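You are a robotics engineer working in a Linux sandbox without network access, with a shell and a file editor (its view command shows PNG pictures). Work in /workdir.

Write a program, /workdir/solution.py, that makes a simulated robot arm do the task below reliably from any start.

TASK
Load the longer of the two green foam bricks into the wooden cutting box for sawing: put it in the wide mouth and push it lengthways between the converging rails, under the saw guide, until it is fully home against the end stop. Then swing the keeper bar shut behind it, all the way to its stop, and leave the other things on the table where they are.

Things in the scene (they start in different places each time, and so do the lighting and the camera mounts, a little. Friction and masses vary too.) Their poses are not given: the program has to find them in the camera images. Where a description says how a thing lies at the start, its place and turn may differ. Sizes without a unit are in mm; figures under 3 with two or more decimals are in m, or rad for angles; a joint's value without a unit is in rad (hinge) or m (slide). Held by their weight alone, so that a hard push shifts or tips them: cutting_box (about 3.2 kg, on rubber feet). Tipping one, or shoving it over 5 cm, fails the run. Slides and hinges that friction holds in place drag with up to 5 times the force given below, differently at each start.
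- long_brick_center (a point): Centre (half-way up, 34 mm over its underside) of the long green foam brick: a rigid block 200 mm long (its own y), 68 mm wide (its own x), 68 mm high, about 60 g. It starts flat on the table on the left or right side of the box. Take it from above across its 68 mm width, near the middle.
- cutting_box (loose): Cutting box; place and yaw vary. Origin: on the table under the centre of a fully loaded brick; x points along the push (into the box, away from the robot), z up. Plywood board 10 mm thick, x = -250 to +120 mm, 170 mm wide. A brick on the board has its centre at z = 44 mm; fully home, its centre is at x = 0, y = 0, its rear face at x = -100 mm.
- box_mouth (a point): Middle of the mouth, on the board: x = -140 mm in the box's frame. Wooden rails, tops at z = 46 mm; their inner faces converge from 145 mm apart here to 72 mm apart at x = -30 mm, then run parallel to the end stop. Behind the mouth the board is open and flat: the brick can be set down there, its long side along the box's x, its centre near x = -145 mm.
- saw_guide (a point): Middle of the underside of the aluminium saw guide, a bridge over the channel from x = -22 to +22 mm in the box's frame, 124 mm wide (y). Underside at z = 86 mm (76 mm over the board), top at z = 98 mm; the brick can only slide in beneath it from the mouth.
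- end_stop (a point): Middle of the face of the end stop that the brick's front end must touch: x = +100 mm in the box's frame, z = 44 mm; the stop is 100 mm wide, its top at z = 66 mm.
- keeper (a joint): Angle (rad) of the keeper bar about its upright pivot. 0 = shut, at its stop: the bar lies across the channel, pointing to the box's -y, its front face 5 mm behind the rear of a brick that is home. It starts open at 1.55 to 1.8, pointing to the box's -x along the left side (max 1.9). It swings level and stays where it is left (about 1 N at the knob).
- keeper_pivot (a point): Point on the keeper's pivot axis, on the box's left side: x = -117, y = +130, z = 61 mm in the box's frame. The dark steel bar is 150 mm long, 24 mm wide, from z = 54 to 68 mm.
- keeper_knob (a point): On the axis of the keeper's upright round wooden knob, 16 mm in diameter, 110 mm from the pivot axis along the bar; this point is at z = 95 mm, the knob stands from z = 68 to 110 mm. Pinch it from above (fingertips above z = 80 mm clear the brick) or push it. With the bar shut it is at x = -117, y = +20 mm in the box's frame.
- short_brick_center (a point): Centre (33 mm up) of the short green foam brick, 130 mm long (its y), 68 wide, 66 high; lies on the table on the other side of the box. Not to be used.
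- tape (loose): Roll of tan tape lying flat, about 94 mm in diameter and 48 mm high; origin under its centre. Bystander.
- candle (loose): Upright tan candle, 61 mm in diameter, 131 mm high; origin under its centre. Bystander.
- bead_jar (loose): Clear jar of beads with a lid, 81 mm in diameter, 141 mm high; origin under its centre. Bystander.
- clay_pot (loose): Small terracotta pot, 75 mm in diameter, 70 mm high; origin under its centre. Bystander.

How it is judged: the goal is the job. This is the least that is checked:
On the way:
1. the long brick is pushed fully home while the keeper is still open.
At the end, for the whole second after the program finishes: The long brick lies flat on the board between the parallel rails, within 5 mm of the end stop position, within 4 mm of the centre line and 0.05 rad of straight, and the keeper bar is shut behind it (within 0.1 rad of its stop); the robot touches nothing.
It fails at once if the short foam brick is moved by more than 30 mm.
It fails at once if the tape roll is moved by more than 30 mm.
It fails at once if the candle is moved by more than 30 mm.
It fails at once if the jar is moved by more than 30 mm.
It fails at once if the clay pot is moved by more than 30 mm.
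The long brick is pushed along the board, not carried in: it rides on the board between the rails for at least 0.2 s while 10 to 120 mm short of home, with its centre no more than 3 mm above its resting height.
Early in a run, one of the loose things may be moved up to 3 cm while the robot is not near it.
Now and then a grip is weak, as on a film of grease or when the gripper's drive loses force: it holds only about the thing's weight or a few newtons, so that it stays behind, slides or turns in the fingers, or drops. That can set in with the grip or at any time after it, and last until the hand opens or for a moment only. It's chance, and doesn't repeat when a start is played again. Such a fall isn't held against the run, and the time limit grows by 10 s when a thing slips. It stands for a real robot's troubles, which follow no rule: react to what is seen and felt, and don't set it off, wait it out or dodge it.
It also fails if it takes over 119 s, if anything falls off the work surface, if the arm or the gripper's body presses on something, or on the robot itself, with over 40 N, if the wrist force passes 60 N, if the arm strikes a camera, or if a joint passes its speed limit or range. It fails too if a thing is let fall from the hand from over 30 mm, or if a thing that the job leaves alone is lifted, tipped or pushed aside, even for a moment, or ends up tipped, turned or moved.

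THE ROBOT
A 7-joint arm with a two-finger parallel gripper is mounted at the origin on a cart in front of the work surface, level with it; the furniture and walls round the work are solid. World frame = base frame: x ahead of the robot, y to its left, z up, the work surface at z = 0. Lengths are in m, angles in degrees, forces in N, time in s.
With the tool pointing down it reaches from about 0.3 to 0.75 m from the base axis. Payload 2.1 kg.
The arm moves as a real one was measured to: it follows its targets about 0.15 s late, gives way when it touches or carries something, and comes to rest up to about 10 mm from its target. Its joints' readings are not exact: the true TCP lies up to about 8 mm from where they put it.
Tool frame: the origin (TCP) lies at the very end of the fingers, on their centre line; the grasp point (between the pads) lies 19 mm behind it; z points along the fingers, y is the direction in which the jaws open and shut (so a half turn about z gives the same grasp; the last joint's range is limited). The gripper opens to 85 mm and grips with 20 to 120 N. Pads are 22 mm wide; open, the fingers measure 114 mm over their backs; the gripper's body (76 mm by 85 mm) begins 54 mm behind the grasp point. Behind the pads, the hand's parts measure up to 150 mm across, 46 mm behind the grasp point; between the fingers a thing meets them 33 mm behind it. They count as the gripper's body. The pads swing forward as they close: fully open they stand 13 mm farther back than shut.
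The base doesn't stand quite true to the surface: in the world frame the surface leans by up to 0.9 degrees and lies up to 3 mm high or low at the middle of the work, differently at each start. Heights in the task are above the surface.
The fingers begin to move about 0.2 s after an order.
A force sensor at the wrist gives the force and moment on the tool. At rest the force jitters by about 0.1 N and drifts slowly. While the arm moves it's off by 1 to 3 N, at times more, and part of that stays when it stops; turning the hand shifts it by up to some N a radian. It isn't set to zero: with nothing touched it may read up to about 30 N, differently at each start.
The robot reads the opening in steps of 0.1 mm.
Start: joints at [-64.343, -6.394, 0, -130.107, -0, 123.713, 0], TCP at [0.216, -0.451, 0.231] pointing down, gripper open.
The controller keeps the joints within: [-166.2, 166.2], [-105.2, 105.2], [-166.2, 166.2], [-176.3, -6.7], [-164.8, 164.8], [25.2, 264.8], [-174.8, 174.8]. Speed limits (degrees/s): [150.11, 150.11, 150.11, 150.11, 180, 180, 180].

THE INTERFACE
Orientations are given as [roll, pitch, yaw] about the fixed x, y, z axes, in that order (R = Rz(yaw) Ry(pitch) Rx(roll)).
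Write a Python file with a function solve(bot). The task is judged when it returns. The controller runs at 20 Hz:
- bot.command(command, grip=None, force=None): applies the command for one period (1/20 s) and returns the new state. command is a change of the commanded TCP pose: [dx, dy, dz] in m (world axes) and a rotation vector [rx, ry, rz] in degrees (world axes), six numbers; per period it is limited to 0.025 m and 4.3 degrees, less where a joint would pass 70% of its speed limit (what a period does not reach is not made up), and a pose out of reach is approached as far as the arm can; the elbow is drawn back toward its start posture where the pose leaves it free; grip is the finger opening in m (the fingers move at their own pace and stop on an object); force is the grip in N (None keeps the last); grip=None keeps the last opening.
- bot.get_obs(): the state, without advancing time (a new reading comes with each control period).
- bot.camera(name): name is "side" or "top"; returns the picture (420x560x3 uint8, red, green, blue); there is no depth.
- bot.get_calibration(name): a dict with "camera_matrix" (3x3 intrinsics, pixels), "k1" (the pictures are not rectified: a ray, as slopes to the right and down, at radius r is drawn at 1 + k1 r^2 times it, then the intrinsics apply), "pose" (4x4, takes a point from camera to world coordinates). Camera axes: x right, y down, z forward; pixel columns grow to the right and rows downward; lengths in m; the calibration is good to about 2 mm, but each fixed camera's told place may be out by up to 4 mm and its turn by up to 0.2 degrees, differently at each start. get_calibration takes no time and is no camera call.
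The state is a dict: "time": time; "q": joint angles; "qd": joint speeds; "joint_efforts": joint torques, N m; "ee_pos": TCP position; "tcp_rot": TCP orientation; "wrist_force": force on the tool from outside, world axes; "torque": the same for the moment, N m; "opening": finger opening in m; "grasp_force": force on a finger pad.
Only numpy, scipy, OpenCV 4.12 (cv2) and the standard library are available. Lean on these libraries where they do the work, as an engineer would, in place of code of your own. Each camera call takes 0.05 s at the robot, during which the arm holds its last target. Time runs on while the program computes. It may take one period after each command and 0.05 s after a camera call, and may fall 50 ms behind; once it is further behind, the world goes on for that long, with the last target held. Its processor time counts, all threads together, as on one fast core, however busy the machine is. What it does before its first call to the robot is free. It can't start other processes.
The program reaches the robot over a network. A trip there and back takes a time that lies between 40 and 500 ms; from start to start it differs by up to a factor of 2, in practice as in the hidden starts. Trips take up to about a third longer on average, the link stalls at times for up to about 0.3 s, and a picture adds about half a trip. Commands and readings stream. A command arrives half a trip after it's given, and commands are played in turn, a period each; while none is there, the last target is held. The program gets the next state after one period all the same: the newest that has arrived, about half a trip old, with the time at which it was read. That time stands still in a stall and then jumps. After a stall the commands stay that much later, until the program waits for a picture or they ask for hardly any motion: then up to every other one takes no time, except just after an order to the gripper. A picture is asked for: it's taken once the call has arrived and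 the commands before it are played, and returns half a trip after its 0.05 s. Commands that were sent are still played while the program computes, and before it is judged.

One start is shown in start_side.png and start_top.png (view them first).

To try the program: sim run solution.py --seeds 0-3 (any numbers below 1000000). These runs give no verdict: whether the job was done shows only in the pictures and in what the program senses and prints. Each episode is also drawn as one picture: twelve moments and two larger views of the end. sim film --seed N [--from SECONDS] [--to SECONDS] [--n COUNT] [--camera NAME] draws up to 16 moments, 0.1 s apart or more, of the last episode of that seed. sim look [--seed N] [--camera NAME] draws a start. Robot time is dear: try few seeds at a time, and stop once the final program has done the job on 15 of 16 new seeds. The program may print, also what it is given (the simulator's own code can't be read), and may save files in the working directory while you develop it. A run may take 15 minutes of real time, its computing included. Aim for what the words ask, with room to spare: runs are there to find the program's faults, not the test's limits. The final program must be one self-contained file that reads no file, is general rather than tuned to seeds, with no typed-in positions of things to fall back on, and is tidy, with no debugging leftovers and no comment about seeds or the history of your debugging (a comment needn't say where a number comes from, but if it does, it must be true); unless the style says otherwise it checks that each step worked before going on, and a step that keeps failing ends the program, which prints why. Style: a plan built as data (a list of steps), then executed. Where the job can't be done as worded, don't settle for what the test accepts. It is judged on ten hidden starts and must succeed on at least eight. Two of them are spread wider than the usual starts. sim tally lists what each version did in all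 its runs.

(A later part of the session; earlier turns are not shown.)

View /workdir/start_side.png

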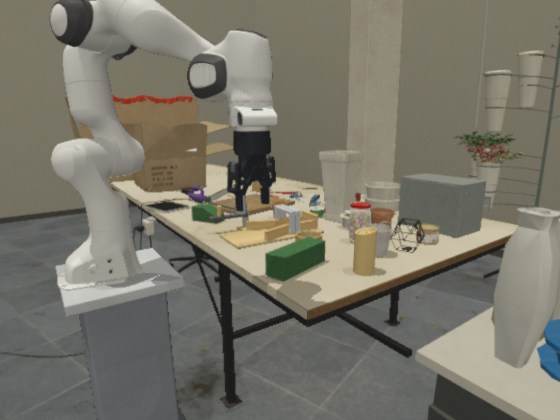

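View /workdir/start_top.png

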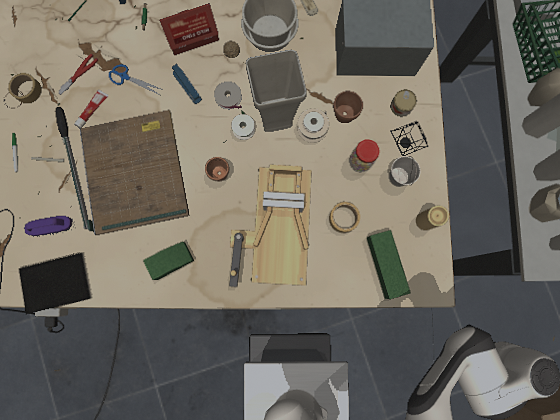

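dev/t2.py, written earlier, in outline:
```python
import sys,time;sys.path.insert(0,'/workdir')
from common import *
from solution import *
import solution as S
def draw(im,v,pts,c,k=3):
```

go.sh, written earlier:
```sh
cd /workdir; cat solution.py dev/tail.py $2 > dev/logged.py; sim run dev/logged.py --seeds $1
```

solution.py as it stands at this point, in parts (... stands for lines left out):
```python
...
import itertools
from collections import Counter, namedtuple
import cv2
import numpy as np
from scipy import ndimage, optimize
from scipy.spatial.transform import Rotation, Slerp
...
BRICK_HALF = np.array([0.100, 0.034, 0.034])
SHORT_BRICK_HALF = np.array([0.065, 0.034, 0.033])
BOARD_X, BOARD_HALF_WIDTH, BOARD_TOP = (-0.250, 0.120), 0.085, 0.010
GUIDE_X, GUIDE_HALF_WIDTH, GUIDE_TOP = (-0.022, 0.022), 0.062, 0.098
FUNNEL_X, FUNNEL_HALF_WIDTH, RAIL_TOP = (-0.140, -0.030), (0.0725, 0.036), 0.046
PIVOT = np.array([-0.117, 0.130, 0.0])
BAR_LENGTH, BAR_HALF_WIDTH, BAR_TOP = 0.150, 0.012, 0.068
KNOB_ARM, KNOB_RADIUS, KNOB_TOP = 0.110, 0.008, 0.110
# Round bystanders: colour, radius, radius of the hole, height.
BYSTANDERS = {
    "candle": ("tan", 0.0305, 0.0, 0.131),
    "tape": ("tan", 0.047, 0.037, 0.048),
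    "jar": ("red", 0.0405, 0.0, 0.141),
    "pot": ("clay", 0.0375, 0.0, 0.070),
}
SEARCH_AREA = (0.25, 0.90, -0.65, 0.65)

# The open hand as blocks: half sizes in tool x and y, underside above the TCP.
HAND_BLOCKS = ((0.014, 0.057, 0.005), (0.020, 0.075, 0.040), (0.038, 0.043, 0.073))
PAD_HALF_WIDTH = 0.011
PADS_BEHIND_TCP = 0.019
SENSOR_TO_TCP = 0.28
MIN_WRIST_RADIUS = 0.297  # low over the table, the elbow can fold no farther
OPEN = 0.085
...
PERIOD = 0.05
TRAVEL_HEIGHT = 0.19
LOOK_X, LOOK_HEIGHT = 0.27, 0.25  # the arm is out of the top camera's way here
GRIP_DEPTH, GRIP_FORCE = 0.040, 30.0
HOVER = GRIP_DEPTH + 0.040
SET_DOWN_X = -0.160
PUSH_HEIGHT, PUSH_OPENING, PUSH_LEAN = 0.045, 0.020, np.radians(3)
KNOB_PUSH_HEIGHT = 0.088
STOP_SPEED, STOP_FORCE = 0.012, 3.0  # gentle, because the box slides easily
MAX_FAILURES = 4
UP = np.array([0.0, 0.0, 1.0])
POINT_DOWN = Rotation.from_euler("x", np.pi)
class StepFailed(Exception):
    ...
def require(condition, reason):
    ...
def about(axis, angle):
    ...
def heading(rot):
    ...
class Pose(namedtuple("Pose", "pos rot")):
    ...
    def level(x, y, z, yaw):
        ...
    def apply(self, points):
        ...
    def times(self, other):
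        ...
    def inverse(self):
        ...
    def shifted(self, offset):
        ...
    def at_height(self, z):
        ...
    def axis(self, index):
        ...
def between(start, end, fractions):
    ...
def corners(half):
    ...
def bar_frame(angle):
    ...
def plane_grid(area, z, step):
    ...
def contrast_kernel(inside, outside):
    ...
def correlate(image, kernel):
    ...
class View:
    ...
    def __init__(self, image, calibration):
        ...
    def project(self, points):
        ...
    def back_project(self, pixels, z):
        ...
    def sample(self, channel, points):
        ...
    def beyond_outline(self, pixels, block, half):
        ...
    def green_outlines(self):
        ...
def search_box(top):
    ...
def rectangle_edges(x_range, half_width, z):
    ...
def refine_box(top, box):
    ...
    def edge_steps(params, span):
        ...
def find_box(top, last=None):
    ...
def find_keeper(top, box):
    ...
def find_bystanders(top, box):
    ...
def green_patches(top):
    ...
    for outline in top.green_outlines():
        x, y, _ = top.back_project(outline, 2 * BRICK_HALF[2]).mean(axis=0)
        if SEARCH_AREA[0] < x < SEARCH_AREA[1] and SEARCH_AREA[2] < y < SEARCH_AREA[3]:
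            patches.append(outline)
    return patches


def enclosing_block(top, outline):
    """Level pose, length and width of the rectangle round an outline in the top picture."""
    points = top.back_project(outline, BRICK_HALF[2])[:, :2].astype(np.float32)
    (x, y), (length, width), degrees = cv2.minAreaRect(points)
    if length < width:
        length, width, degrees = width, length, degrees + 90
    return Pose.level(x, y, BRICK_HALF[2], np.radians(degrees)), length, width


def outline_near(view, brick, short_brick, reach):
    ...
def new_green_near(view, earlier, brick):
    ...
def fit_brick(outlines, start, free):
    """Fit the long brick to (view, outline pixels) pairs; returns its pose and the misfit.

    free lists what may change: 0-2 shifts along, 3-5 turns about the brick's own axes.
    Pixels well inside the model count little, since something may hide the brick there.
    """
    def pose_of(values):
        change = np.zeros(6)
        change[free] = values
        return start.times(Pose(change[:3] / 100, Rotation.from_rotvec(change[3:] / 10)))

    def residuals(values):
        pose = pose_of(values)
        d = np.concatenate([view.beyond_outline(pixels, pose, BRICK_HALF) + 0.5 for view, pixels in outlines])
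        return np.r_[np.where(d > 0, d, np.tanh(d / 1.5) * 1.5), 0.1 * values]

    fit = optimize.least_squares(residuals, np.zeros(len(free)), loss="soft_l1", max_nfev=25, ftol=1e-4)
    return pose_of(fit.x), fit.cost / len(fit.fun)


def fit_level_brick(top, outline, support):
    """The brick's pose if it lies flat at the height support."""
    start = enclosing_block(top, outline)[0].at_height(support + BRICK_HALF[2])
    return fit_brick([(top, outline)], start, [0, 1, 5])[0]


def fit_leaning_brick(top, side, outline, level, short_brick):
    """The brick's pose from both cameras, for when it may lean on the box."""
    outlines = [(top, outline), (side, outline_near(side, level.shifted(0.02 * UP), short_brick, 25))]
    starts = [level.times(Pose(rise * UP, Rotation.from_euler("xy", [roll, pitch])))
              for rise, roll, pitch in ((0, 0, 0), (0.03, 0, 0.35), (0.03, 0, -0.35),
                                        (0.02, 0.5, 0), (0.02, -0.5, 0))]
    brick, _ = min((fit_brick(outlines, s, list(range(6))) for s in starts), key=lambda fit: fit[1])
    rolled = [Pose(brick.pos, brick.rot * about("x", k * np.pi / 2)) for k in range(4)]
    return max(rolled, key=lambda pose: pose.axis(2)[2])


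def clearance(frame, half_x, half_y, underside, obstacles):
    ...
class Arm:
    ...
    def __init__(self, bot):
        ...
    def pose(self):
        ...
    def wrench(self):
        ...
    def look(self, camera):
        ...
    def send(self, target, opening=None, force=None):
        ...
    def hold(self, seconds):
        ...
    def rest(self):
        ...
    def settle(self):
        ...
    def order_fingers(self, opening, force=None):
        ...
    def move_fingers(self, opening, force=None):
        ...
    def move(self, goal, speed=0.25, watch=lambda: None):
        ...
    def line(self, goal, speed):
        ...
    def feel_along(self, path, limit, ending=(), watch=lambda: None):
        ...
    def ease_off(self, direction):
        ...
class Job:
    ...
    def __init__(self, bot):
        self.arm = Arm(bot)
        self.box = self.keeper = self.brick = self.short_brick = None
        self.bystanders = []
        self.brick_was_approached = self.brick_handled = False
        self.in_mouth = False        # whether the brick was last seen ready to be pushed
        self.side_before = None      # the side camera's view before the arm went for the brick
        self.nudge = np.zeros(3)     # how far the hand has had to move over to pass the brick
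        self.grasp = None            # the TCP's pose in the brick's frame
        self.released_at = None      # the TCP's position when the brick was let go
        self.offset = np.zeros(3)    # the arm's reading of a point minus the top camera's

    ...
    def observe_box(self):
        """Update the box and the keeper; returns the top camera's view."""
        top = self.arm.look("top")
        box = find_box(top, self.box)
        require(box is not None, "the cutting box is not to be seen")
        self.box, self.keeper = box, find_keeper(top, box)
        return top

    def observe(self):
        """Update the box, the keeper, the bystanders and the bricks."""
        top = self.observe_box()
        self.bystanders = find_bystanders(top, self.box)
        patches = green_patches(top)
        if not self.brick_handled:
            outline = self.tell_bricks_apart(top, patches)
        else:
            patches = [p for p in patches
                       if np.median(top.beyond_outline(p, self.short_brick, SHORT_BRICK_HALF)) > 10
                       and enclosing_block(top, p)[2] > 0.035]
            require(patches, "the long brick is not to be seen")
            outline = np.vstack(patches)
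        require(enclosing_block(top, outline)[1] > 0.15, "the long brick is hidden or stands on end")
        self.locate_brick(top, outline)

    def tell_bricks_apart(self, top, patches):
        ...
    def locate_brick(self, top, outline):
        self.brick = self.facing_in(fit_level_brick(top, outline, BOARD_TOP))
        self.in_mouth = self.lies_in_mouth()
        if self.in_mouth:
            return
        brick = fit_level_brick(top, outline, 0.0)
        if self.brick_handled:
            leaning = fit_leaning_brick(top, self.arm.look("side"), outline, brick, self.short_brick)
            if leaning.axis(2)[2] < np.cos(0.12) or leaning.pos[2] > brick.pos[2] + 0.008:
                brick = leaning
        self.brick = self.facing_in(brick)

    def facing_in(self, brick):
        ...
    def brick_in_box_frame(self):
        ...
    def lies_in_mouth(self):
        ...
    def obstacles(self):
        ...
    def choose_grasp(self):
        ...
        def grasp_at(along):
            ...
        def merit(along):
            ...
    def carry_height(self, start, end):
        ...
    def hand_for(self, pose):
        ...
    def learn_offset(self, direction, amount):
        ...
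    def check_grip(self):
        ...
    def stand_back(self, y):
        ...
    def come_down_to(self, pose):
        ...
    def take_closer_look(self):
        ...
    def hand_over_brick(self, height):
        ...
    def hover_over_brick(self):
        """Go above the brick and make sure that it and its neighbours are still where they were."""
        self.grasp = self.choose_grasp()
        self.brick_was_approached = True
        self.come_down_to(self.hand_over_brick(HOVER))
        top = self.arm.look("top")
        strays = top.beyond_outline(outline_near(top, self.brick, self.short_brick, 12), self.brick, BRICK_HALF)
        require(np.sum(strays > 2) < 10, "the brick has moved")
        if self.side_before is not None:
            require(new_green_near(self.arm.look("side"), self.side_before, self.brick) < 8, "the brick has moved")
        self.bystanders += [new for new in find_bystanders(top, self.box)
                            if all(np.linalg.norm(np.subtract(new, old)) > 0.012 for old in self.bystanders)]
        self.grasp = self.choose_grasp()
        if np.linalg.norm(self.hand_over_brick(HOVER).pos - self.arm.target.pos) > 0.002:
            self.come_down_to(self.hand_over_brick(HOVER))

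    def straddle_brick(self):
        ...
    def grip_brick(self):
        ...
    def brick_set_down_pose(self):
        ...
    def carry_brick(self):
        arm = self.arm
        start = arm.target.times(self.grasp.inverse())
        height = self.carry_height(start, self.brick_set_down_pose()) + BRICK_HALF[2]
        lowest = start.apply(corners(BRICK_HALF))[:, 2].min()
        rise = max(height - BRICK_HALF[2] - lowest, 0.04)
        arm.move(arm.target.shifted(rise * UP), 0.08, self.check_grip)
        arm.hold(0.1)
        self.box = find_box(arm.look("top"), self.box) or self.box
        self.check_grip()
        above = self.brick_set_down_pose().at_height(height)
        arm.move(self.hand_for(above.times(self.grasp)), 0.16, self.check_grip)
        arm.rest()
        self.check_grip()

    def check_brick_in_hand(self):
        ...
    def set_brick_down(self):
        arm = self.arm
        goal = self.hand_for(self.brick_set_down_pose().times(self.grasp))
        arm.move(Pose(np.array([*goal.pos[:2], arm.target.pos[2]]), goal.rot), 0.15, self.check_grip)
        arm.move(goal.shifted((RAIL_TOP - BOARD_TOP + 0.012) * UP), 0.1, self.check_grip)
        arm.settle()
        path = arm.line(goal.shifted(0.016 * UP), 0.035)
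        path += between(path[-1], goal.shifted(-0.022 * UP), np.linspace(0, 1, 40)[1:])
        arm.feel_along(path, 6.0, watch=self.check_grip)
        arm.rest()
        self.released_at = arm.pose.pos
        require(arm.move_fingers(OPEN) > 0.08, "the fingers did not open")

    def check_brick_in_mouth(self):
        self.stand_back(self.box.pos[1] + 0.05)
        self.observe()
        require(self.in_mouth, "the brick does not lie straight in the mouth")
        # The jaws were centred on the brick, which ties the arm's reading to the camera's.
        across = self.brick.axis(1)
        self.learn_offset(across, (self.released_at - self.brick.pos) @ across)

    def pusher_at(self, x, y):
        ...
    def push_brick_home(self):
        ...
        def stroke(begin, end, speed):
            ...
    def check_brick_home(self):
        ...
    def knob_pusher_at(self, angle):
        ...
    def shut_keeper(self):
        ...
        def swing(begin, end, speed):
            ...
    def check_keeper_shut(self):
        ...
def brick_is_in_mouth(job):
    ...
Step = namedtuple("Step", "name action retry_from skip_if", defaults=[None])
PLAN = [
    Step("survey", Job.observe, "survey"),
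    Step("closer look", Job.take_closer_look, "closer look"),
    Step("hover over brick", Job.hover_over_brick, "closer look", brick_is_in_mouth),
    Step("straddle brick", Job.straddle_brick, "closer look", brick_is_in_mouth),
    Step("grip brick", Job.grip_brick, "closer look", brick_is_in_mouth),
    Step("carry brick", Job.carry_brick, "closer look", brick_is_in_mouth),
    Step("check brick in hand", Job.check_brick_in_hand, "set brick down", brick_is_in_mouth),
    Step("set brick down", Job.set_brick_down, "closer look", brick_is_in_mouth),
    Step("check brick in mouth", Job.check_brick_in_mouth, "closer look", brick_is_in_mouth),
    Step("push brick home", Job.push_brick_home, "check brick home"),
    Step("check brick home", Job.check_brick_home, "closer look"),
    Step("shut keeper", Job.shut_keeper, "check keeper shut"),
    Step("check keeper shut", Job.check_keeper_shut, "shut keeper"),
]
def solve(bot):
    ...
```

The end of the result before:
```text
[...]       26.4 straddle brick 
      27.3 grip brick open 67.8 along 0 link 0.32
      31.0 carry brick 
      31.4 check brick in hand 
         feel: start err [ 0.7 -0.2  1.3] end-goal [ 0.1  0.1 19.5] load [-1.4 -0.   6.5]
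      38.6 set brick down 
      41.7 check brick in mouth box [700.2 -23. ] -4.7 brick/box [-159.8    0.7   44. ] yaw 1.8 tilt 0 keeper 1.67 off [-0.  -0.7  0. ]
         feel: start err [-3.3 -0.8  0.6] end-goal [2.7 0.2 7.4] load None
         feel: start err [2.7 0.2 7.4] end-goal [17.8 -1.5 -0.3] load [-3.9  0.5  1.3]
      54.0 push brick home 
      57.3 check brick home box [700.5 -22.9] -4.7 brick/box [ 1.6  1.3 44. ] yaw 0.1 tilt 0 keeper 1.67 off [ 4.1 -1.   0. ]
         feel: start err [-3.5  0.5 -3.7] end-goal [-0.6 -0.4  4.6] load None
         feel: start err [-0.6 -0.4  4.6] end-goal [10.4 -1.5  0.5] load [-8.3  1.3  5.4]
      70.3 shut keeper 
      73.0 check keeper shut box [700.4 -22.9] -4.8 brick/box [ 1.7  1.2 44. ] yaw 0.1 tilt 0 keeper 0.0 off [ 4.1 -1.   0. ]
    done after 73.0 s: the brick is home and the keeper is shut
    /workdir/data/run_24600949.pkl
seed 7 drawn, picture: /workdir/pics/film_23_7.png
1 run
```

```bash
cd /workdir; sim film --seed 5 --from 15.8 --to 18.4 --n 12 --camera side; cd dev; python3 - <<'E'
from t2 import *
import pickle,glob
for f in sorted(glob.glob('../data/run_*.pkl')):
    L,IM=pickle.load(open(f,'rb'));print(f[-12:],[(round(t,1),n[:5],(find_box(View(im,c)).pos[:2]*1e3).round().tolist()) for n,t,im,c in IM if c['pose'][2][3]>1 and t<21 and find_box(View(im,c))])
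E
```

```text
picture: /workdir/pics/part_0_5.png
24049225.pkl [(0, 'surve', [691.0, 16.0]), (1.5, 'close', [700.0, 43.0]), (4.8, 'strad', [700.0, 43.0]), (10.5, 'carry', [700.0, 43.0])]
24078382.pkl [(0, 'surve', [691.0, -17.0]), (1.6, 'close', [691.0, -17.0]), (5.6, 'strad', [691.0, -17.0]), (9.1, 'close', [691.0, -17.0]), (12.8, 'strad', [691.0, -17.0])]
24275473.pkl [(0, 'surve', [697.0, 1.0]), (1.4, 'close', [697.0, 1.0]), (4.8, 'strad', [712.0, -20.0]), (11.0, 'carry', [712.0, -20.0])]
24279147.pkl [(0, 'surve', [668.0, -13.0]), (4.7, 'close', [654.0, -8.0]), (8.7, 'strad', [654.0, -8.0]), (14.7, 'carry', [654.0, -8.0])]
24280730.pkl [(0, 'surve', [589.0, 129.0]), (1.5, 'close', [589.0, 129.0]), (4.8, 'strad', [589.0, 129.0]), (8.0, 'close', [589.0, 129.0]), (11.0, 'strad', [589.0, 129.0]), (17.1, 'carry', [589.0, 129.0])]
24285103.pkl [(0, 'surve', [632.0, -45.0]), (4.5, 'close', [632.0, -44.0]), (7.6, 'strad', [632.0, -45.0]), (18.4, 'carry', [632.0, -45.0])]
24489639.pkl [(0, 'surve', [666.0, -2.0]), (4.2, 'close', [666.0, -2.0]), (7.8, 'hover', [666.0, -2.0]), (14.9, 'carry', [666.0, -2.0]), (19.2, 'close', [666.0, -2.0])]
24600949.pkl [(0, 'surve', [677.0, -31.0]), (1.5, 'close', [678.0, -31.0]), (7.1, 'hover', [700.0, -23.0]), (13.8, 'carry', [700.0, -23.0]), (19.1, 'close', [700.0, -23.0])]
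```

View /workdir/pics/part_0_5.png

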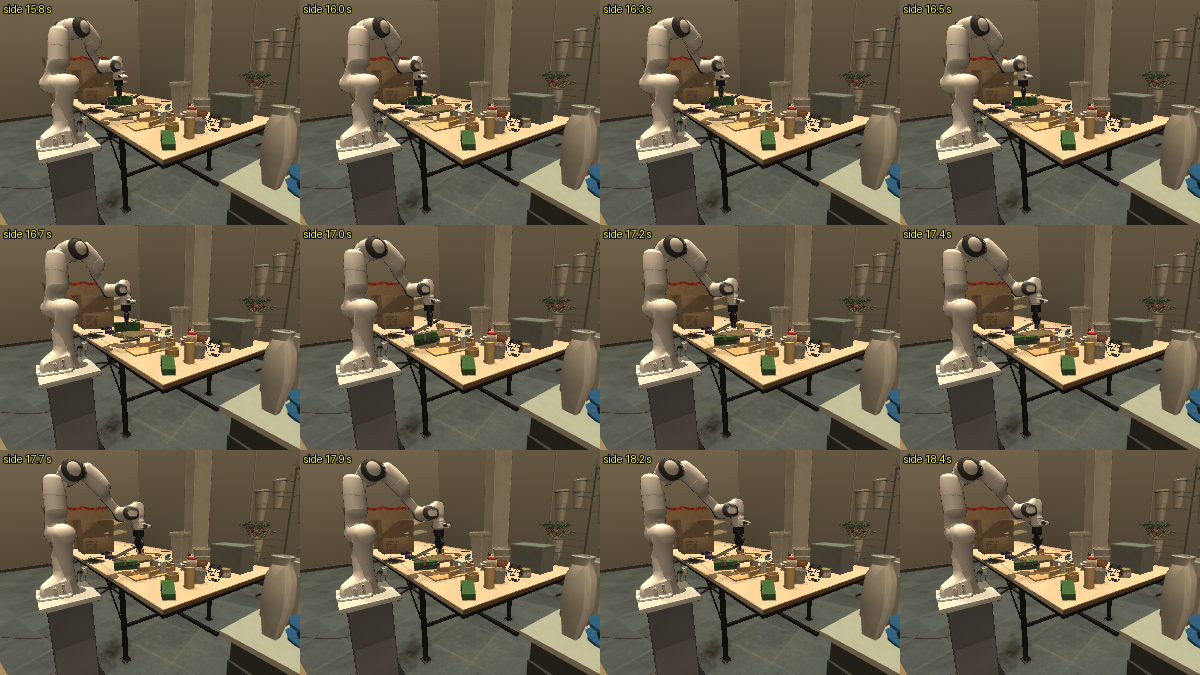

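```bash
cd /workdir; python3 - <<'E'
s=open('solution.py').read()
def rep(a,b):
    global s
    assert s.count(a)==1,(s.count(a),a)
    s=s.replace(a,b)
rep('''    def observe(self):
''','''    def follow_box(self, top):
        """Take up a clear shift of the box from a view in which the arm may hide part of it."""
        box = find_box(top, self.box)
        if box is not None and np.linalg.norm(box.pos - self.box.pos) > 0.005:
            self.box = box

    def observe(self):
''')
rep('''        self.box = find_box(arm.look("top"), self.box) or self.box
''','''        self.follow_box(arm.look("top"))
''')
rep('''        self.bystanders += [new''','''        self.follow_box(top)
        self.bystanders += [new''')
open('solution.py','w').write(s)
E
(echo "FRAC=0.035"; cat dev/drop.py) > /tmp/d1.py; bash dev/go.sh 9-10 /tmp/d1.py
```

```text
seed 9: ran (71.8 s, 1.84 s of it while the program computed)
  peaks (forces smoothed over 0.04 s; joint_speed as a share of its limit): {'wrist_N': 15.36, 'joint_speed': 0.55}
  printed:
      0.2 survey box [ 690.5 -119.8] 4.7 brick/box [-125.5  404.8   34. ] yaw -81.6 tilt 0 keeper 1.58 off [0. 0. 0.]
      4.8 closer look box [ 690.5 -119.7] 4.8 brick/box [-136.9  425.5   34. ] yaw -81.6 tilt 0 keeper 1.58 off [0. 0. 0.]
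      8.3 hover over brick 
         feel: start err [2.4 1.  1.3] end-goal [-0.1  0.3  6.3] load None
      11.4 straddle brick 
      12.2 grip brick open 67.4 along 0 link 0.24
       INJECT drop 0.035
      18.3 carry brick 
    18.3 s, carry brick: the brick slipped out of the fingers
      20.9 closer look box [ 690.5 -119.8] 4.8 brick/box [-163.8   43.2   45.3] yaw -20.4 tilt 6 keeper 1.58 off [0. 0. 0.]
      23.9 hover over brick 
         feel: start err [-0.7  0.6 -2.3] end-goal [0.6 0.5 5.3] load None
      27.0 straddle brick 
      27.9 grip brick open 68.5 along -25 link 0.25
      31.4 carry brick 
      31.7 check brick in hand 
         feel: start err [ 0.4 -0.   1.2] end-goal [ 1.1  0.2 26.2] load [-0.6  0.6  7.9]
      38.4 set brick down 
      40.9 check brick in mouth box [ 690.6 -119.7] 4.8 brick/box [-159.7    3.8   44. ] yaw -1.0 tilt 0 keeper 1.58 off [ 0.3 -4.8  0. ]
         feel: start err [-3.1 -0.6 -2.8] end-goal [-0.4  0.7  3.7] load None
         feel: start err [-0.4  0.7  3.7] end-goal [13.9  1.6 -0.2] load [-4.1 -0.4  1. ]
      51.6 push brick home 
      54.3 check brick home box [ 690.9 -119.8] 4.7 brick/box [ 0.2 -0.4 44. ] yaw -0.9 tilt 0 keeper 1.58 off [ 0.7 -4.7  0. ]
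         feel: start err [ 0.3 -0.5  1.4] end-goal [-1.  -0.   7.1] load None
         feel: start err [-1.  -0.   7.1] end-goal [11.  -1.8 -0.3] load [-6.5  2.4  3.7]
      67.8 shut keeper 
      70.3 check keeper shut box [ 691.  -119.8] 4.7 brick/box [ 0.2 -0.4 44. ] yaw -0.9 tilt 0 keeper 0.0 off [ 0.7 -4.7  0. ]
    done after 70.3 s: the brick is home and the keeper is shut
    /workdir/data/run_24796228.pkl
seed 10: ran (74.68 s, 1.93 s of it while the program computed)
  peaks (forces smoothed over 0.04 s; joint_speed as a share of its limit): {'wrist_N': 15.22, 'joint_speed': 0.39}
  printed:
      0.3 survey box [708.5 -33.6] -6.1 brick/box [-245.7 -307.7   34. ] yaw 56.4 tilt 0 keeper 1.72 off [0. 0. 0.]
      2.5 closer look box [708.5 -33.5] -6.1 brick/box [-245.9 -307.7   34. ] yaw 56.4 tilt 0 keeper 1.72 off [0. 0. 0.]
      7.9 hover over brick 
         feel: start err [ 0.9 -1.3 -0.6] end-goal [-0.6  0.5  5.2] load None
      11.5 straddle brick 
      12.3 grip brick open 67.4 along 0 link 0.33
       INJECT drop 0.035
      17.4 carry brick 
    17.4 s, carry brick: the brick slipped out of the fingers
      20.5 closer look box [694.5 -23.4] -6.1 brick/box [-169.6  -35.    45.1] yaw 17.5 tilt 2 keeper 1.72 off [0. 0. 0.]
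      23.7 hover over brick 
         feel: start err [ 0.7  0.1 -1.3] end-goal [-0.1  0.2  6.3] load None
      27.0 straddle brick 
      27.9 grip brick open 67.6 along -25 link 0.33
      31.5 carry brick 
      31.9 check brick in hand 
         feel: start err [0.8 0.3 1.4] end-goal [-0.6  0.2 22.2] load [-1.7  0.1  8.2]
      39.0 set brick down 
      41.9 check brick in mouth box [694.4 -23.5] -6.1 brick/box [-160.5    2.4   44. ] yaw 0.0 tilt 0 keeper 1.72 off [-0.2 -2.2  0. ]
         feel: start err [-2.9 -0.1 -2.7] end-goal [-0.3  0.   3.6] load None
         feel: start err [-0.3  0.   3.6] end-goal [18.3 -1.8 -0.2] load [-4.1  0.9  1.2]
      54.1 push brick home 
      57.4 check brick home box [694.9 -23.5] -6.1 brick/box [-0.1  1.  44. ] yaw 0.0 tilt 0 keeper 1.72 off [ 5.6 -2.8  0. ]
         feel: start err [-3.5  0.4 -3.8] end-goal [-0.5 -0.4  4.5] load None
         feel: start err [-0.5 -0.4  4.5] end-goal [12.  -2.4  1.1] load [-7.2 -0.9  4.9]
      70.5 shut keeper 
      73.2 check keeper shut box [694.9 -23.4] -6.1 brick/box [-0.1  1.  44. ] yaw 0.1 tilt 0 keeper 0.0 off [ 5.6 -2.8  0. ]
    done after 73.2 s: the brick is home and the keeper is shut
    /workdir/data/run_24783338.pkl
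seed 9 drawn, picture: /workdir/pics/film_25_9.png
seed 10 drawn, picture: /workdir/pics/film_25_10.png
2 run
```

```bash
cd /workdir; cat > /tmp/d2.py <<'E'

def inject(bot,cur):
    p0=Job.brick_set_down_pose;st={'n':0}
    def p(self):
        q=p0(self)
        if cur[0]=='set brick down' and st['n']==0:
            st['n']=1;print('   INJECT on rail');return q.times(Pose.level(0.01,0.032,0,0))
        return q
    Job.brick_set_down_pose=p
E
cat > /tmp/d3.py <<'E'

def inject(bot,cur):
    h0=Job.hand_over_brick;c0=Job.carry_brick;st={'n':0}
    def h(self,height):
        q=h0(self,0.)
        if not self.brick_handled: q=q.times(Pose(-.019*UP,about('y',0.3))).times(Pose(.012*UP,Rotation.identity()))
        return q.shifted(height*UP)
    Job.hand_over_brick=h
    m0=Arm.move
    def mv(self,goal,speed=.25,watch=lambda:None):
        if cur[0]=='carry brick' and speed==.08 and not st['n']:
            st['n']=1;m0(self,goal,speed,watch);print('   INJECT turned');return m0(self,Pose(goal.pos+.02*UP,goal.rot*about('y',-0.3)),speed,watch)
        return m0(self,goal,speed,watch)
    Arm.move=mv
E
bash dev/go.sh 6 /tmp/d2.py; bash dev/go.sh 3 /tmp/d3.py
```

```text
seed 6: ran (63.13 s, 1.23 s of it while the program computed)
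  peaks (forces smoothed over 0.04 s; joint_speed as a share of its limit): {'wrist_N': 13.16, 'joint_speed': 0.41}
  printed:
      0.2 survey box [684.2  -2.2] -2.0 brick/box [-242.7  315.9   34. ] yaw 40.9 tilt 0 keeper 1.66 off [0. 0. 0.]
      4.8 closer look box [684.1  -2.3] -2.0 brick/box [-242.5  316.9   34. ] yaw 41.3 tilt 0 keeper 1.66 off [0. 0. 0.]
      8.9 hover over brick 
    8.9 s, hover over brick: the brick has moved
      10.9 closer look box [684.1  -2.3] -2.0 brick/box [-260.6  306.    34. ] yaw 41.1 tilt 0 keeper 1.66 off [0. 0. 0.]
      14.2 hover over brick 
         feel: start err [0.  0.6 1.3] end-goal [-0.1 -0.3  6.2] load None
      17.3 straddle brick 
      18.1 grip brick open 67.7 along 0 link 0.24
      23.3 carry brick 
      23.6 check brick in hand 
       INJECT on rail
         feel: start err [0.8 0.6 1.2] end-goal [ 0.3  0.  51.6] load [-2.3 -0.1  7.9]
      29.0 set brick down 
      31.8 check brick in mouth box [684.2  -2.2] -2.1 brick/box [-150.7    6.2   44. ] yaw -10.8 tilt 0 keeper 1.66 off [ 3.4 14.6  0. ]
         feel: start err [-2.9  0.1 -2.8] end-goal [-0.5 -0.4  3.6] load None
         feel: start err [-0.5 -0.4  3.6] end-goal [14.  -0.7 -0.3] load [-3.9  0.2  1.2]
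      42.9 push brick home 
      46.1 check brick home box [684.4  -2.3] -2.1 brick/box [ 9.1  1.7 44. ] yaw -0.1 tilt 0 keeper 1.66 off [ 4.4 14.6  0. ]
         feel: start err [-3.6  0.  -3.7] end-goal [-0.7 -0.3  6.3] load None
         feel: start err [-0.7 -0.3  6.3] end-goal [14.2 -1.3 -1.3] load [-6.3  4.2  0.8]
      59.0 shut keeper 
      61.7 check keeper shut box [684.4  -2.4] -2.1 brick/box [ 9.1  1.7 44. ] yaw -0.2 tilt 0 keeper 0.01 off [ 4.4 14.6  0. ]
    done after 61.7 s: the brick is home and the keeper is shut
    /workdir/data/run_24898626.pkl
seed 6 drawn, picture: /workdir/pics/film_26_6.png
1 run
seed 3: ran (57.57 s, 1.12 s of it while the program computed)
  peaks (forces smoothed over 0.04 s; joint_speed as a share of its limit): {'wrist_N': 13.22, 'joint_speed': 0.47}
  printed:
      0.3 survey box [664.5  40.1] 1.5 brick/box [-172.3 -458.7   34. ] yaw -24.1 tilt 0 keeper 1.71 off [0. 0. 0.]
      2.1 closer look box [664.5  40.2] 1.5 brick/box [-172.3 -458.7   34. ] yaw -24.0 tilt 0 keeper 1.71 off [0. 0. 0.]
      5.4 hover over brick 
         feel: start err [ 1.1 -1.3 -0.4] end-goal [ 0.8 -0.4  4.7] load None
      8.6 straddle brick 
      9.4 grip brick open 67.2 along 0 link 0.25
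       INJECT turned
      16.6 carry brick 
    the brick has shifted in the fingers; allowing for it
      17.1 check brick in hand 
         feel: start err [ 0.7 -0.1  2. ] end-goal [ 3.8  0.3 30.7] load [-2.6 -0.4  9. ]
      24.1 set brick down 
      26.7 check brick in mouth box [664.4  40.1] 1.4 brick/box [-156.1   -4.6   44. ] yaw 0.5 tilt 0 keeper 1.71 off [-0.2  4.9  0. ]
         feel: start err [-3.3  0.7 -2.5] end-goal [-0.2 -0.2  3.4] load None
         feel: start err [-0.2 -0.2  3.4] end-goal [19.1  0.6 -0. ] load [-3.7  0.1  1.2]
      38.4 push brick home 
      41.2 check brick home box [665.   40.2] 1.5 brick/box [ 2.8  0.4 44. ] yaw 0.3 tilt 0 keeper 1.71 off [6.8 5.1 0. ]
         feel: start err [-3.7 -0.3 -3.6] end-goal [-0.5 -0.3  4.7] load None
         feel: start err [-0.5 -0.3  4.7] end-goal [ 9.9 -0.1 -0.4] load [-5.9  2.2  2.6]
      53.7 shut keeper 
      56.1 check keeper shut box [665.   40.1] 1.5 brick/box [ 2.8  0.5 44. ] yaw 0.3 tilt 0 keeper 0.01 off [6.8 5.1 0. ]
    done after 56.1 s: the brick is home and the keeper is shut
    /workdir/data/run_24983745.pkl
seed 3 drawn, picture: /workdir/pics/film_27_3.png
1 run
```

```bash
cd /workdir/dev; cat > t5.py <<'E'
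from t2 import *
import pickle,glob
o=[]
for f in sorted(glob.glob('../data/run_*.pkl')):
    L,IM=pickle.load(open(f,'rb'))
    n,t,im,cal=[i for i in IM if i[0]=='check brick home'][0];v=View(im,cal);box=find_box(v)
    ps=[p for p in green_patches(v) if abs(box.inverse().apply(v.back_project(p,.07).mean(0))[1])<.05]
    br=fit_level_brick(v,np.vstack(ps),.01);print(f[-12:],box.inverse().times(br).pos*1e3)
    k=6;big=cv2.resize(im[...,::-1],None,fx=k,fy=k,interpolation=cv2.INTER_NEAREST)
    for p in np.vstack(ps): cv2.circle(big,(int(p[0]*k+3),int(p[1]*k+3)),1,(0,0,255),-1)
    for z in(.01,.078):draw(big,v,box.apply([(-.1,-.034,z),(-.1,.034,z),(.1,.034,z),(.1,-.034,z)]),(255,255,0),k)
    c=(v.project(box.pos+[0,0,.05])*k).astype(int);o.append(big[c[1]-260:c[1]+260,c[0]-130:c[0]+130])
o+=[o[0]*0]*(-len(o)%7)
cv2.imwrite('/tmp/a.png',np.vstack([np.hstack(o[i:i+7]) for i in range(0,len(o),7)]))
E
python3 t5.py
```

View /tmp/a.png

```text
24049225.pkl [ 1.25   0.654 44.   ]
24078382.pkl [-0.469  0.523 44.   ]
24275473.pkl [-0.751  0.909 44.   ]
24279147.pkl [ 0.544  1.525 44.   ]
24280730.pkl [ 0.998 -0.483 44.   ]
24285103.pkl [ 0.964  1.396 44.   ]
24489639.pkl [-1.118  0.523 44.   ]
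24600949.pkl [ 1.658  1.261 44.   ]
24783338.pkl [-0.022  1.005 44.   ]
24796228.pkl [ 0.209 -0.432 44.   ]
24898626.pkl [ 9.12   1.661 44.   ]
24983745.pkl [ 2.783  0.505 44.   ]
```

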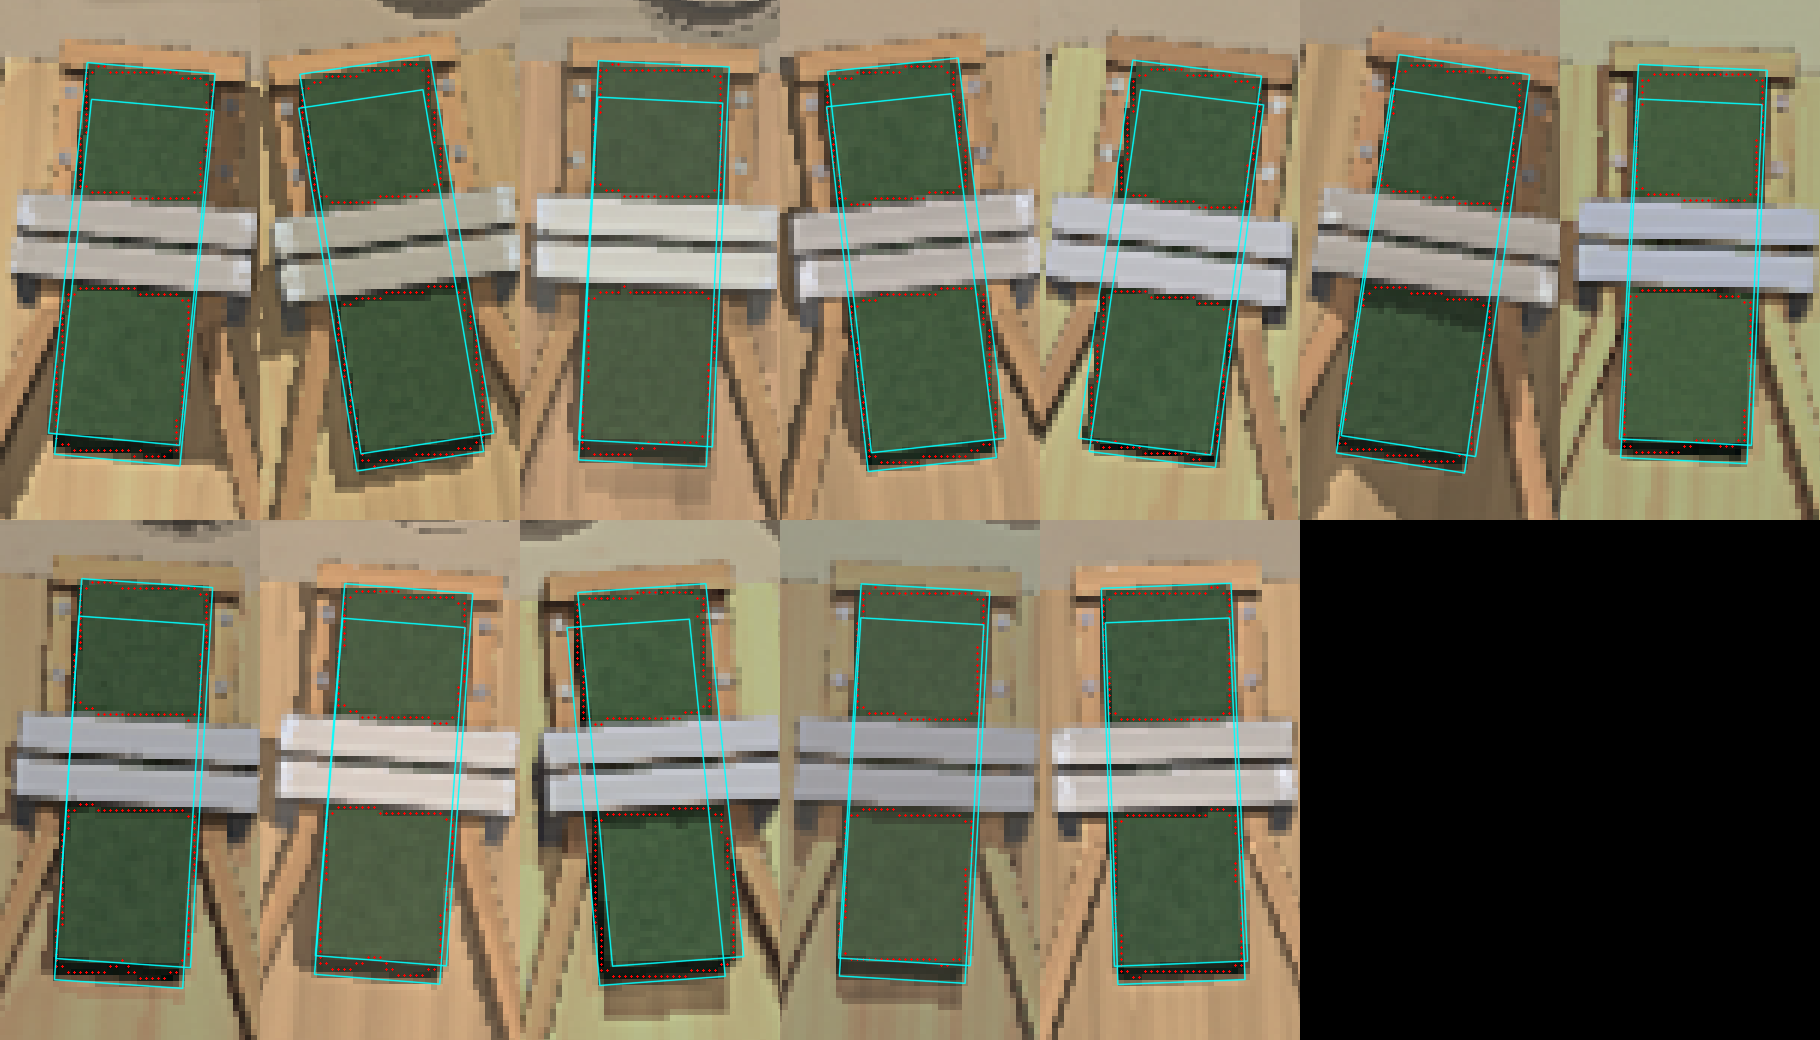

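```bash
cd /workdir; python3 - <<'E'
s=open('solution.py').read()
def rep(a,b):
    global s
    assert s.count(a)==1,(s.count(a),a)
    s=s.replace(a,b)
def between(a,b,new):
    global s
    i=s.index(a);j=s.index(b,i);s=s[:i]+new+s[j:]
rep('''    Pixels well inside the model count little, since something may hide the brick there.
''','''    Pixels well inside the model count little, since something may hide the brick there, and
    those on the edge of its top face not at all, since a shaded side may not show as green.
''')
between("        d = np.concatenate([view.beyond","    fit = optimize.least_squares",'''        top_face = pose.shifted(BRICK_HALF[2] * pose.axis(2))
        misses = []
        for view, pixels in outlines:
            off_block = view.beyond_outline(pixels, pose, BRICK_HALF) + MASK_INSET
            off_face = view.beyond_outline(pixels, top_face, BRICK_HALF * [1, 1, 0]) + MASK_INSET
            inside = np.minimum(-off_block, abs(off_face))
            misses.append(np.where(off_block > 0, off_block, -1.5 * np.tanh(inside / 1.5)))
        return np.concatenate([*misses, 0.1 * values])

''')
rep("SEARCH_AREA = (0.25, 0.90, -0.65, 0.65)\n","SEARCH_AREA = (0.25, 0.90, -0.65, 0.65)\nMASK_INSET = 0.9  # pixels by which the outline of the green mask lies inside a brick's edge\n")
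open('solution.py','w').write(s)
E
cd dev; sed -i 's/print(f\[-12:\],box.inverse().times(br).pos\*1e3)/q=box.inverse().apply(v.back_project(np.vstack(ps),.078));fr=q[(q[:,0]>q[:,0].max()-.008)\&(abs(q[:,1])<.025),0];print(f[-12:],box.inverse().times(br).pos*1e3,np.median(fr)*1e3,np.mean(fr)*1e3)/' t5.py; python3 t5.py; python3 t2.py | cut -c1-125
cat > t6.py <<'E'
from t2 import *
for i in range(14):
    d=load(i);v=View(d['top'],d['top_cal']);j=Job.__new__(Job)
    a=fit_level_brick(v,j.tell_bricks_apart(v,green_patches(v)),0)
    v.green&=v.bright>np.median(v.bright[v.green])-.2
    b=fit_level_brick(v,j.tell_bricks_apart(v,green_patches(v)),0);print(i,(b.pos-a.pos)*1e3)
E
python3 t6.py
```

```text
24049225.pkl [ 1.14   0.548 44.   ] 97.23182389881885 97.4005820141445
24078382.pkl [-0.506  0.638 44.   ] 96.04088209681905 95.96577458481777
24275473.pkl [-0.401  0.907 44.   ] 96.80699637066664 96.85401170581167
24279147.pkl [ 0.531  1.51  44.   ] 97.22751531453183 97.16060436258786
24280730.pkl [ 0.494 -0.593 44.   ] 97.0476666574021 97.03882987349662
24285103.pkl [ 0.47   1.389 44.   ] 96.57158965920426 96.6424700029227
24489639.pkl [-0.64   0.527 44.   ] 96.35201742863097 96.35280674832435
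24600949.pkl [ 1.733  1.237 44.   ] 98.09292596709417 98.0403261503795
24783338.pkl [ 0.238  1.049 44.   ] 96.82504923745338 96.7462647464265
24796228.pkl [ 0.071  0.23  44.   ] 96.46766456734723 96.51317270898512
24898626.pkl [ 7.246  1.646 44.   ] 97.02972332613014 97.03087360778204
24983745.pkl [ 1.042  0.487 44.   ] 96.20791597399297 96.28505870075016
0 [ 0.691 -0.017] 0.135 seen 0.86 kp 1.79 2 [ 0.547 -0.347  0.034] lean [ 2.253 -1.253 -2.733] 0.8 g 0.0 0.135 [0.131, 0.048,
1 [0.674 0.001] -0.148 seen 0.90 kp 1.71 2 [ 0.463 -0.258  0.034] lean [-0.114 -0.15  -2.975] 0.9 g 0.0 0.135 [0.131, 0.048, 
2 [0.664 0.04 ] 0.026 seen 0.88 kp 1.71 2 [ 0.504 -0.423  0.034] lean [ 0.245 -1.514 -5.535] 1.0 g 0.0 0.17 [0.131, 0.048, 0.
3 [0.691 0.016] -0.125 seen 0.87 kp 1.57 2 [ 0.432 -0.353  0.034] lean [-1.514  0.271 -3.879] 2.6 g 0.0 0.135 [0.131, 0.048, 
4 [ 0.664 -0.005] -0.130 seen 0.89 kp 1.60 2 [ 0.466 -0.448  0.034] lean [1.536 0.531 3.289] 2.1 g 0.0 0.17 [0.131, 0.048, 0.
5 [ 0.666 -0.002] -0.069 seen 0.91 kp 1.54 2 [0.456 0.297 0.034] lean [-1.091 -1.468  9.615] 2.2 g 0.0 0.135 [0.131, 0.048, 0
6 [ 0.684 -0.002] -0.035 seen 0.89 kp 1.66 2 [0.453 0.319 0.034] lean [-0.772 -3.083  9.267] 1.1 g 0.0 0.135 [0.131, 0.048, 0
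7 [ 0.677 -0.031] -0.083 seen 0.90 kp 1.67 2 [ 0.41  -0.347  0.034] lean [-0.567 -0.562 -5.259] 1.0 g 0.0 0.135 [0.131, 0.048
8 [ 0.69 -0.12] 0.083 seen 0.90 kp 1.58 2 [0.532 0.273 0.034] lean [-0.015  1.36  -3.361] 1.7 g 0.0 0.135 [0.131, 0.048, 0.07
9 [0.668 0.031] 0.086 seen 0.95 kp 1.66 2 [0.467 0.306 0.034] lean [ 0.653  0.002 -0.811] 1.8 g 0.0 0.135 [0.131, 0.048, 0.14
10 [ 0.709 -0.034] -0.107 seen 0.90 kp 1.72 2 [ 0.431 -0.313  0.034] lean [-0.018  0.897  2.646] 2.0 g 0.0 0.135 [0.131, 0.04
11 [ 0.632 -0.045] -0.141 seen 0.89 kp 1.58 2 [0.43  0.416 0.034] lean [ 0.167 -0.417  0.403] 0.6 g 0.0 0.135 [0.131, 0.048, 
12 [0.589 0.129] -0.098 seen 0.90 kp 1.59 2 [ 0.437 -0.43   0.034] lean [-0.458  0.882  1.774] 2.6 g 0.0 0.135 [0.131, 0.048,
13 [0.697 0.001] -0.073 seen 0.90 kp 1.58 2 [ 0.541 -0.394  0.034] lean [-0.149  0.704 -0.95 ] 1.1 g -0.04 0.17 [0.131, 0.048
0 [  2.392 -16.292   0.   ]
1 [-0.358 -7.477  0.   ]
2 [ 6.497 -2.769  0.   ]
3 [  1.93  -11.665   0.   ]
4 [ -0.74  -18.923   0.   ]
5 [4.857 7.659 0.   ]
6 [-0.886 -0.528  0.   ]
7 [ -0.783 -13.147   0.   ]
8 [-0.197 -0.42   0.   ]
9 [2.996 5.494 0.   ]
10 [ 4.901 -6.446  0.   ]
11 [-0.882 13.223  0.   ]
12 [ -2.238 -17.906   0.   ]
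13 [  0.367 -12.813   0.   ]
```

```bash
cd /workdir; python3 - <<'E'
s=open('solution.py').read()
def rep(a,b):
    global s
    assert s.count(a)==1,(s.count(a),a)
    s=s.replace(a,b)
def between(a,b,new):
    global s
    i=s.index(a);j=s.index(b,i);s=s[:i]+new+s[j:]
rep('''def enclosing_block(top, outline):
    """Level pose, length and width of the rectangle round an outline in the top picture."""
    points = top.back_project(outline, BRICK_HALF[2])''','''def enclosing_block(top, outline, z=BRICK_HALF[2]):
    """Level pose, length and width of the rectangle round an outline seen from above at height z."""
    points = top.back_project(outline, z)''')
between("    start = enclosing_block(top, outline)[0].at","def fit_leaning_brick",'''    middle = support + BRICK_HALF[2]
    starts = [enclosing_block(top, outline, z)[0].at_height(middle) for z in (middle, middle + BRICK_HALF[2])]
    return best_fit([(top, outline)], starts, [0, 1, 5])


''')
rep('''    brick, _ = min((fit_brick(outlines, s, list(range(6))) for s in starts), key=lambda fit: fit[1])
''','''    brick = best_fit(outlines, starts, list(range(6)))
''')
rep("def fit_level_brick(",'''def best_fit(outlines, starts, free):
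    return min((fit_brick(outlines, start, free) for start in starts), key=lambda fit: fit[1])[0]


def fit_level_brick(''')
rep('''        arm.feel_along(path, 6.0, watch=self.check_grip)
        arm.rest()
        self.released_at = arm.pose.pos
''','''        arm.feel_along(path, 6.0, watch=self.check_grip)
        arm.rest()
        on_board = arm.pose.pos[2] < goal.pos[2] + 0.015
        self.released_at = arm.pose.pos if on_board else None
''')
rep("# the TCP's position when the brick was let go","# the TCP's position when it let the brick go, flat on the board")
rep('''        # The jaws were centred on the brick, which ties the arm's reading to the camera's.
        across = self.brick.axis(1)
        self.learn_offset(across, (self.released_at - self.brick.pos) @ across)
''','''        if self.released_at is not None and abs(heading(self.brick_in_box_frame().rot)) < 0.07:
            # The jaws were centred on the brick, which ties the arm's reading to the camera's.
            across = self.brick.axis(1)
            self.learn_offset(across, (self.released_at - self.brick.pos) @ across)
''')
rep("leaning.pos[2] > brick.pos[2] + 0.008","leaning.pos[2] > brick.pos[2] + 0.008")
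open('solution.py','w').write(s)
E
cd dev; python3 t5.py; python3 t6.py;  python3 t2.py | cut -c1-125
```

```text
24049225.pkl [ 1.14   0.548 44.   ] 97.23182389881885 97.4005820141445
24078382.pkl [-0.504  0.638 44.   ] 96.04088209681905 95.96577458481777
24275473.pkl [-0.401  0.907 44.   ] 96.80699637066664 96.85401170581167
24279147.pkl [ 0.53  1.51 44.  ] 97.22751531453183 97.16060436258786
24280730.pkl [ 0.497 -0.593 44.   ] 97.0476666574021 97.03882987349662
24285103.pkl [ 0.535  1.416 44.   ] 96.57158965920426 96.6424700029227
24489639.pkl [-0.651  0.527 44.   ] 96.35201742863097 96.35280674832435
24600949.pkl [ 1.736  1.237 44.   ] 98.09292596709417 98.0403261503795
24783338.pkl [ 0.212  1.055 44.   ] 96.82504923745338 96.7462647464265
24796228.pkl [ 0.071  0.229 44.   ] 96.46766456734723 96.51317270898512
24898626.pkl [-0.79   1.657 44.   ] 97.02972332613014 97.03087360778204
24983745.pkl [ 0.999  0.491 44.   ] 96.20791597399297 96.28505870075016
0 [0.186 1.556 0.   ]
1 [0.227 0.848 0.   ]
2 [-0.734  0.199  0.   ]
3 [-0.139  0.829  0.   ]
4 [0.001 1.791 0.   ]
5 [-0.756 -1.154  0.   ]
6 [-0.633 -0.347  0.   ]
7 [0.596 0.501 0.   ]
8 [-0.177 -0.505  0.   ]
9 [-0.298 -0.59   0.   ]
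10 [0.436 0.838 0.   ]
11 [ 0.288 -0.092  0.   ]
12 [-0.832  0.701  0.   ]
13 [-0.449  1.484  0.   ]
0 [ 0.691 -0.017] 0.135 seen 0.86 kp 1.79 2 [ 0.547 -0.347  0.034] lean [ 2.253 -1.253 -2.733] 0.8 g 0.0 0.135 [0.131, 0.048,
1 [0.674 0.001] -0.148 seen 0.90 kp 1.71 2 [ 0.463 -0.258  0.034] lean [-0.114 -0.15  -2.975] 0.9 g 0.0 0.135 [0.131, 0.048, 
2 [0.664 0.04 ] 0.026 seen 0.88 kp 1.71 2 [ 0.504 -0.423  0.034] lean [ 0.245 -1.514 -5.535] 1.0 g 0.0 0.17 [0.131, 0.048, 0.
3 [0.691 0.016] -0.125 seen 0.87 kp 1.57 2 [ 0.432 -0.353  0.034] lean [-1.514  0.271 -3.879] 2.6 g 0.0 0.135 [0.131, 0.048, 
4 [ 0.664 -0.005] -0.130 seen 0.89 kp 1.60 2 [ 0.466 -0.448  0.034] lean [1.536 0.531 3.289] 2.1 g 0.0 0.17 [0.131, 0.048, 0.
5 [ 0.666 -0.002] -0.069 seen 0.91 kp 1.54 2 [0.456 0.297 0.034] lean [-1.091 -1.468  9.615] 2.2 g 0.0 0.135 [0.131, 0.048, 0
6 [ 0.684 -0.002] -0.035 seen 0.89 kp 1.66 2 [0.453 0.319 0.034] lean [-0.519 -2.901  9.267] 1.1 g 0.0 0.135 [0.131, 0.048, 0
7 [ 0.677 -0.031] -0.083 seen 0.90 kp 1.67 2 [ 0.41  -0.347  0.034] lean [-0.567 -0.562 -5.259] 1.0 g 0.0 0.135 [0.131, 0.048
8 [ 0.69 -0.12] 0.083 seen 0.90 kp 1.58 2 [0.532 0.273 0.034] lean [-0.034  1.445 -3.36 ] 1.6 g 0.0 0.135 [0.131, 0.048, 0.07
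9 [0.668 0.031] 0.086 seen 0.95 kp 1.66 2 [0.467 0.306 0.034] lean [ 0.653  0.002 -0.811] 1.8 g 0.0 0.135 [0.131, 0.048, 0.14
10 [ 0.709 -0.034] -0.107 seen 0.90 kp 1.72 2 [ 0.431 -0.313  0.034] lean [-0.018  0.897  2.646] 2.0 g 0.0 0.135 [0.131, 0.04
11 [ 0.632 -0.045] -0.141 seen 0.89 kp 1.58 2 [0.43  0.416 0.034] lean [ 0.167 -0.417  0.403] 0.6 g 0.0 0.135 [0.131, 0.048, 
12 [0.589 0.129] -0.098 seen 0.90 kp 1.59 2 [ 0.437 -0.43   0.034] lean [-0.458  0.882  1.774] 2.6 g 0.0 0.135 [0.131, 0.048,
13 [0.697 0.001] -0.073 seen 0.90 kp 1.58 2 [ 0.541 -0.394  0.034] lean [-0.149  0.704 -0.95 ] 1.1 g -0.04 0.17 [0.131, 0.048
```

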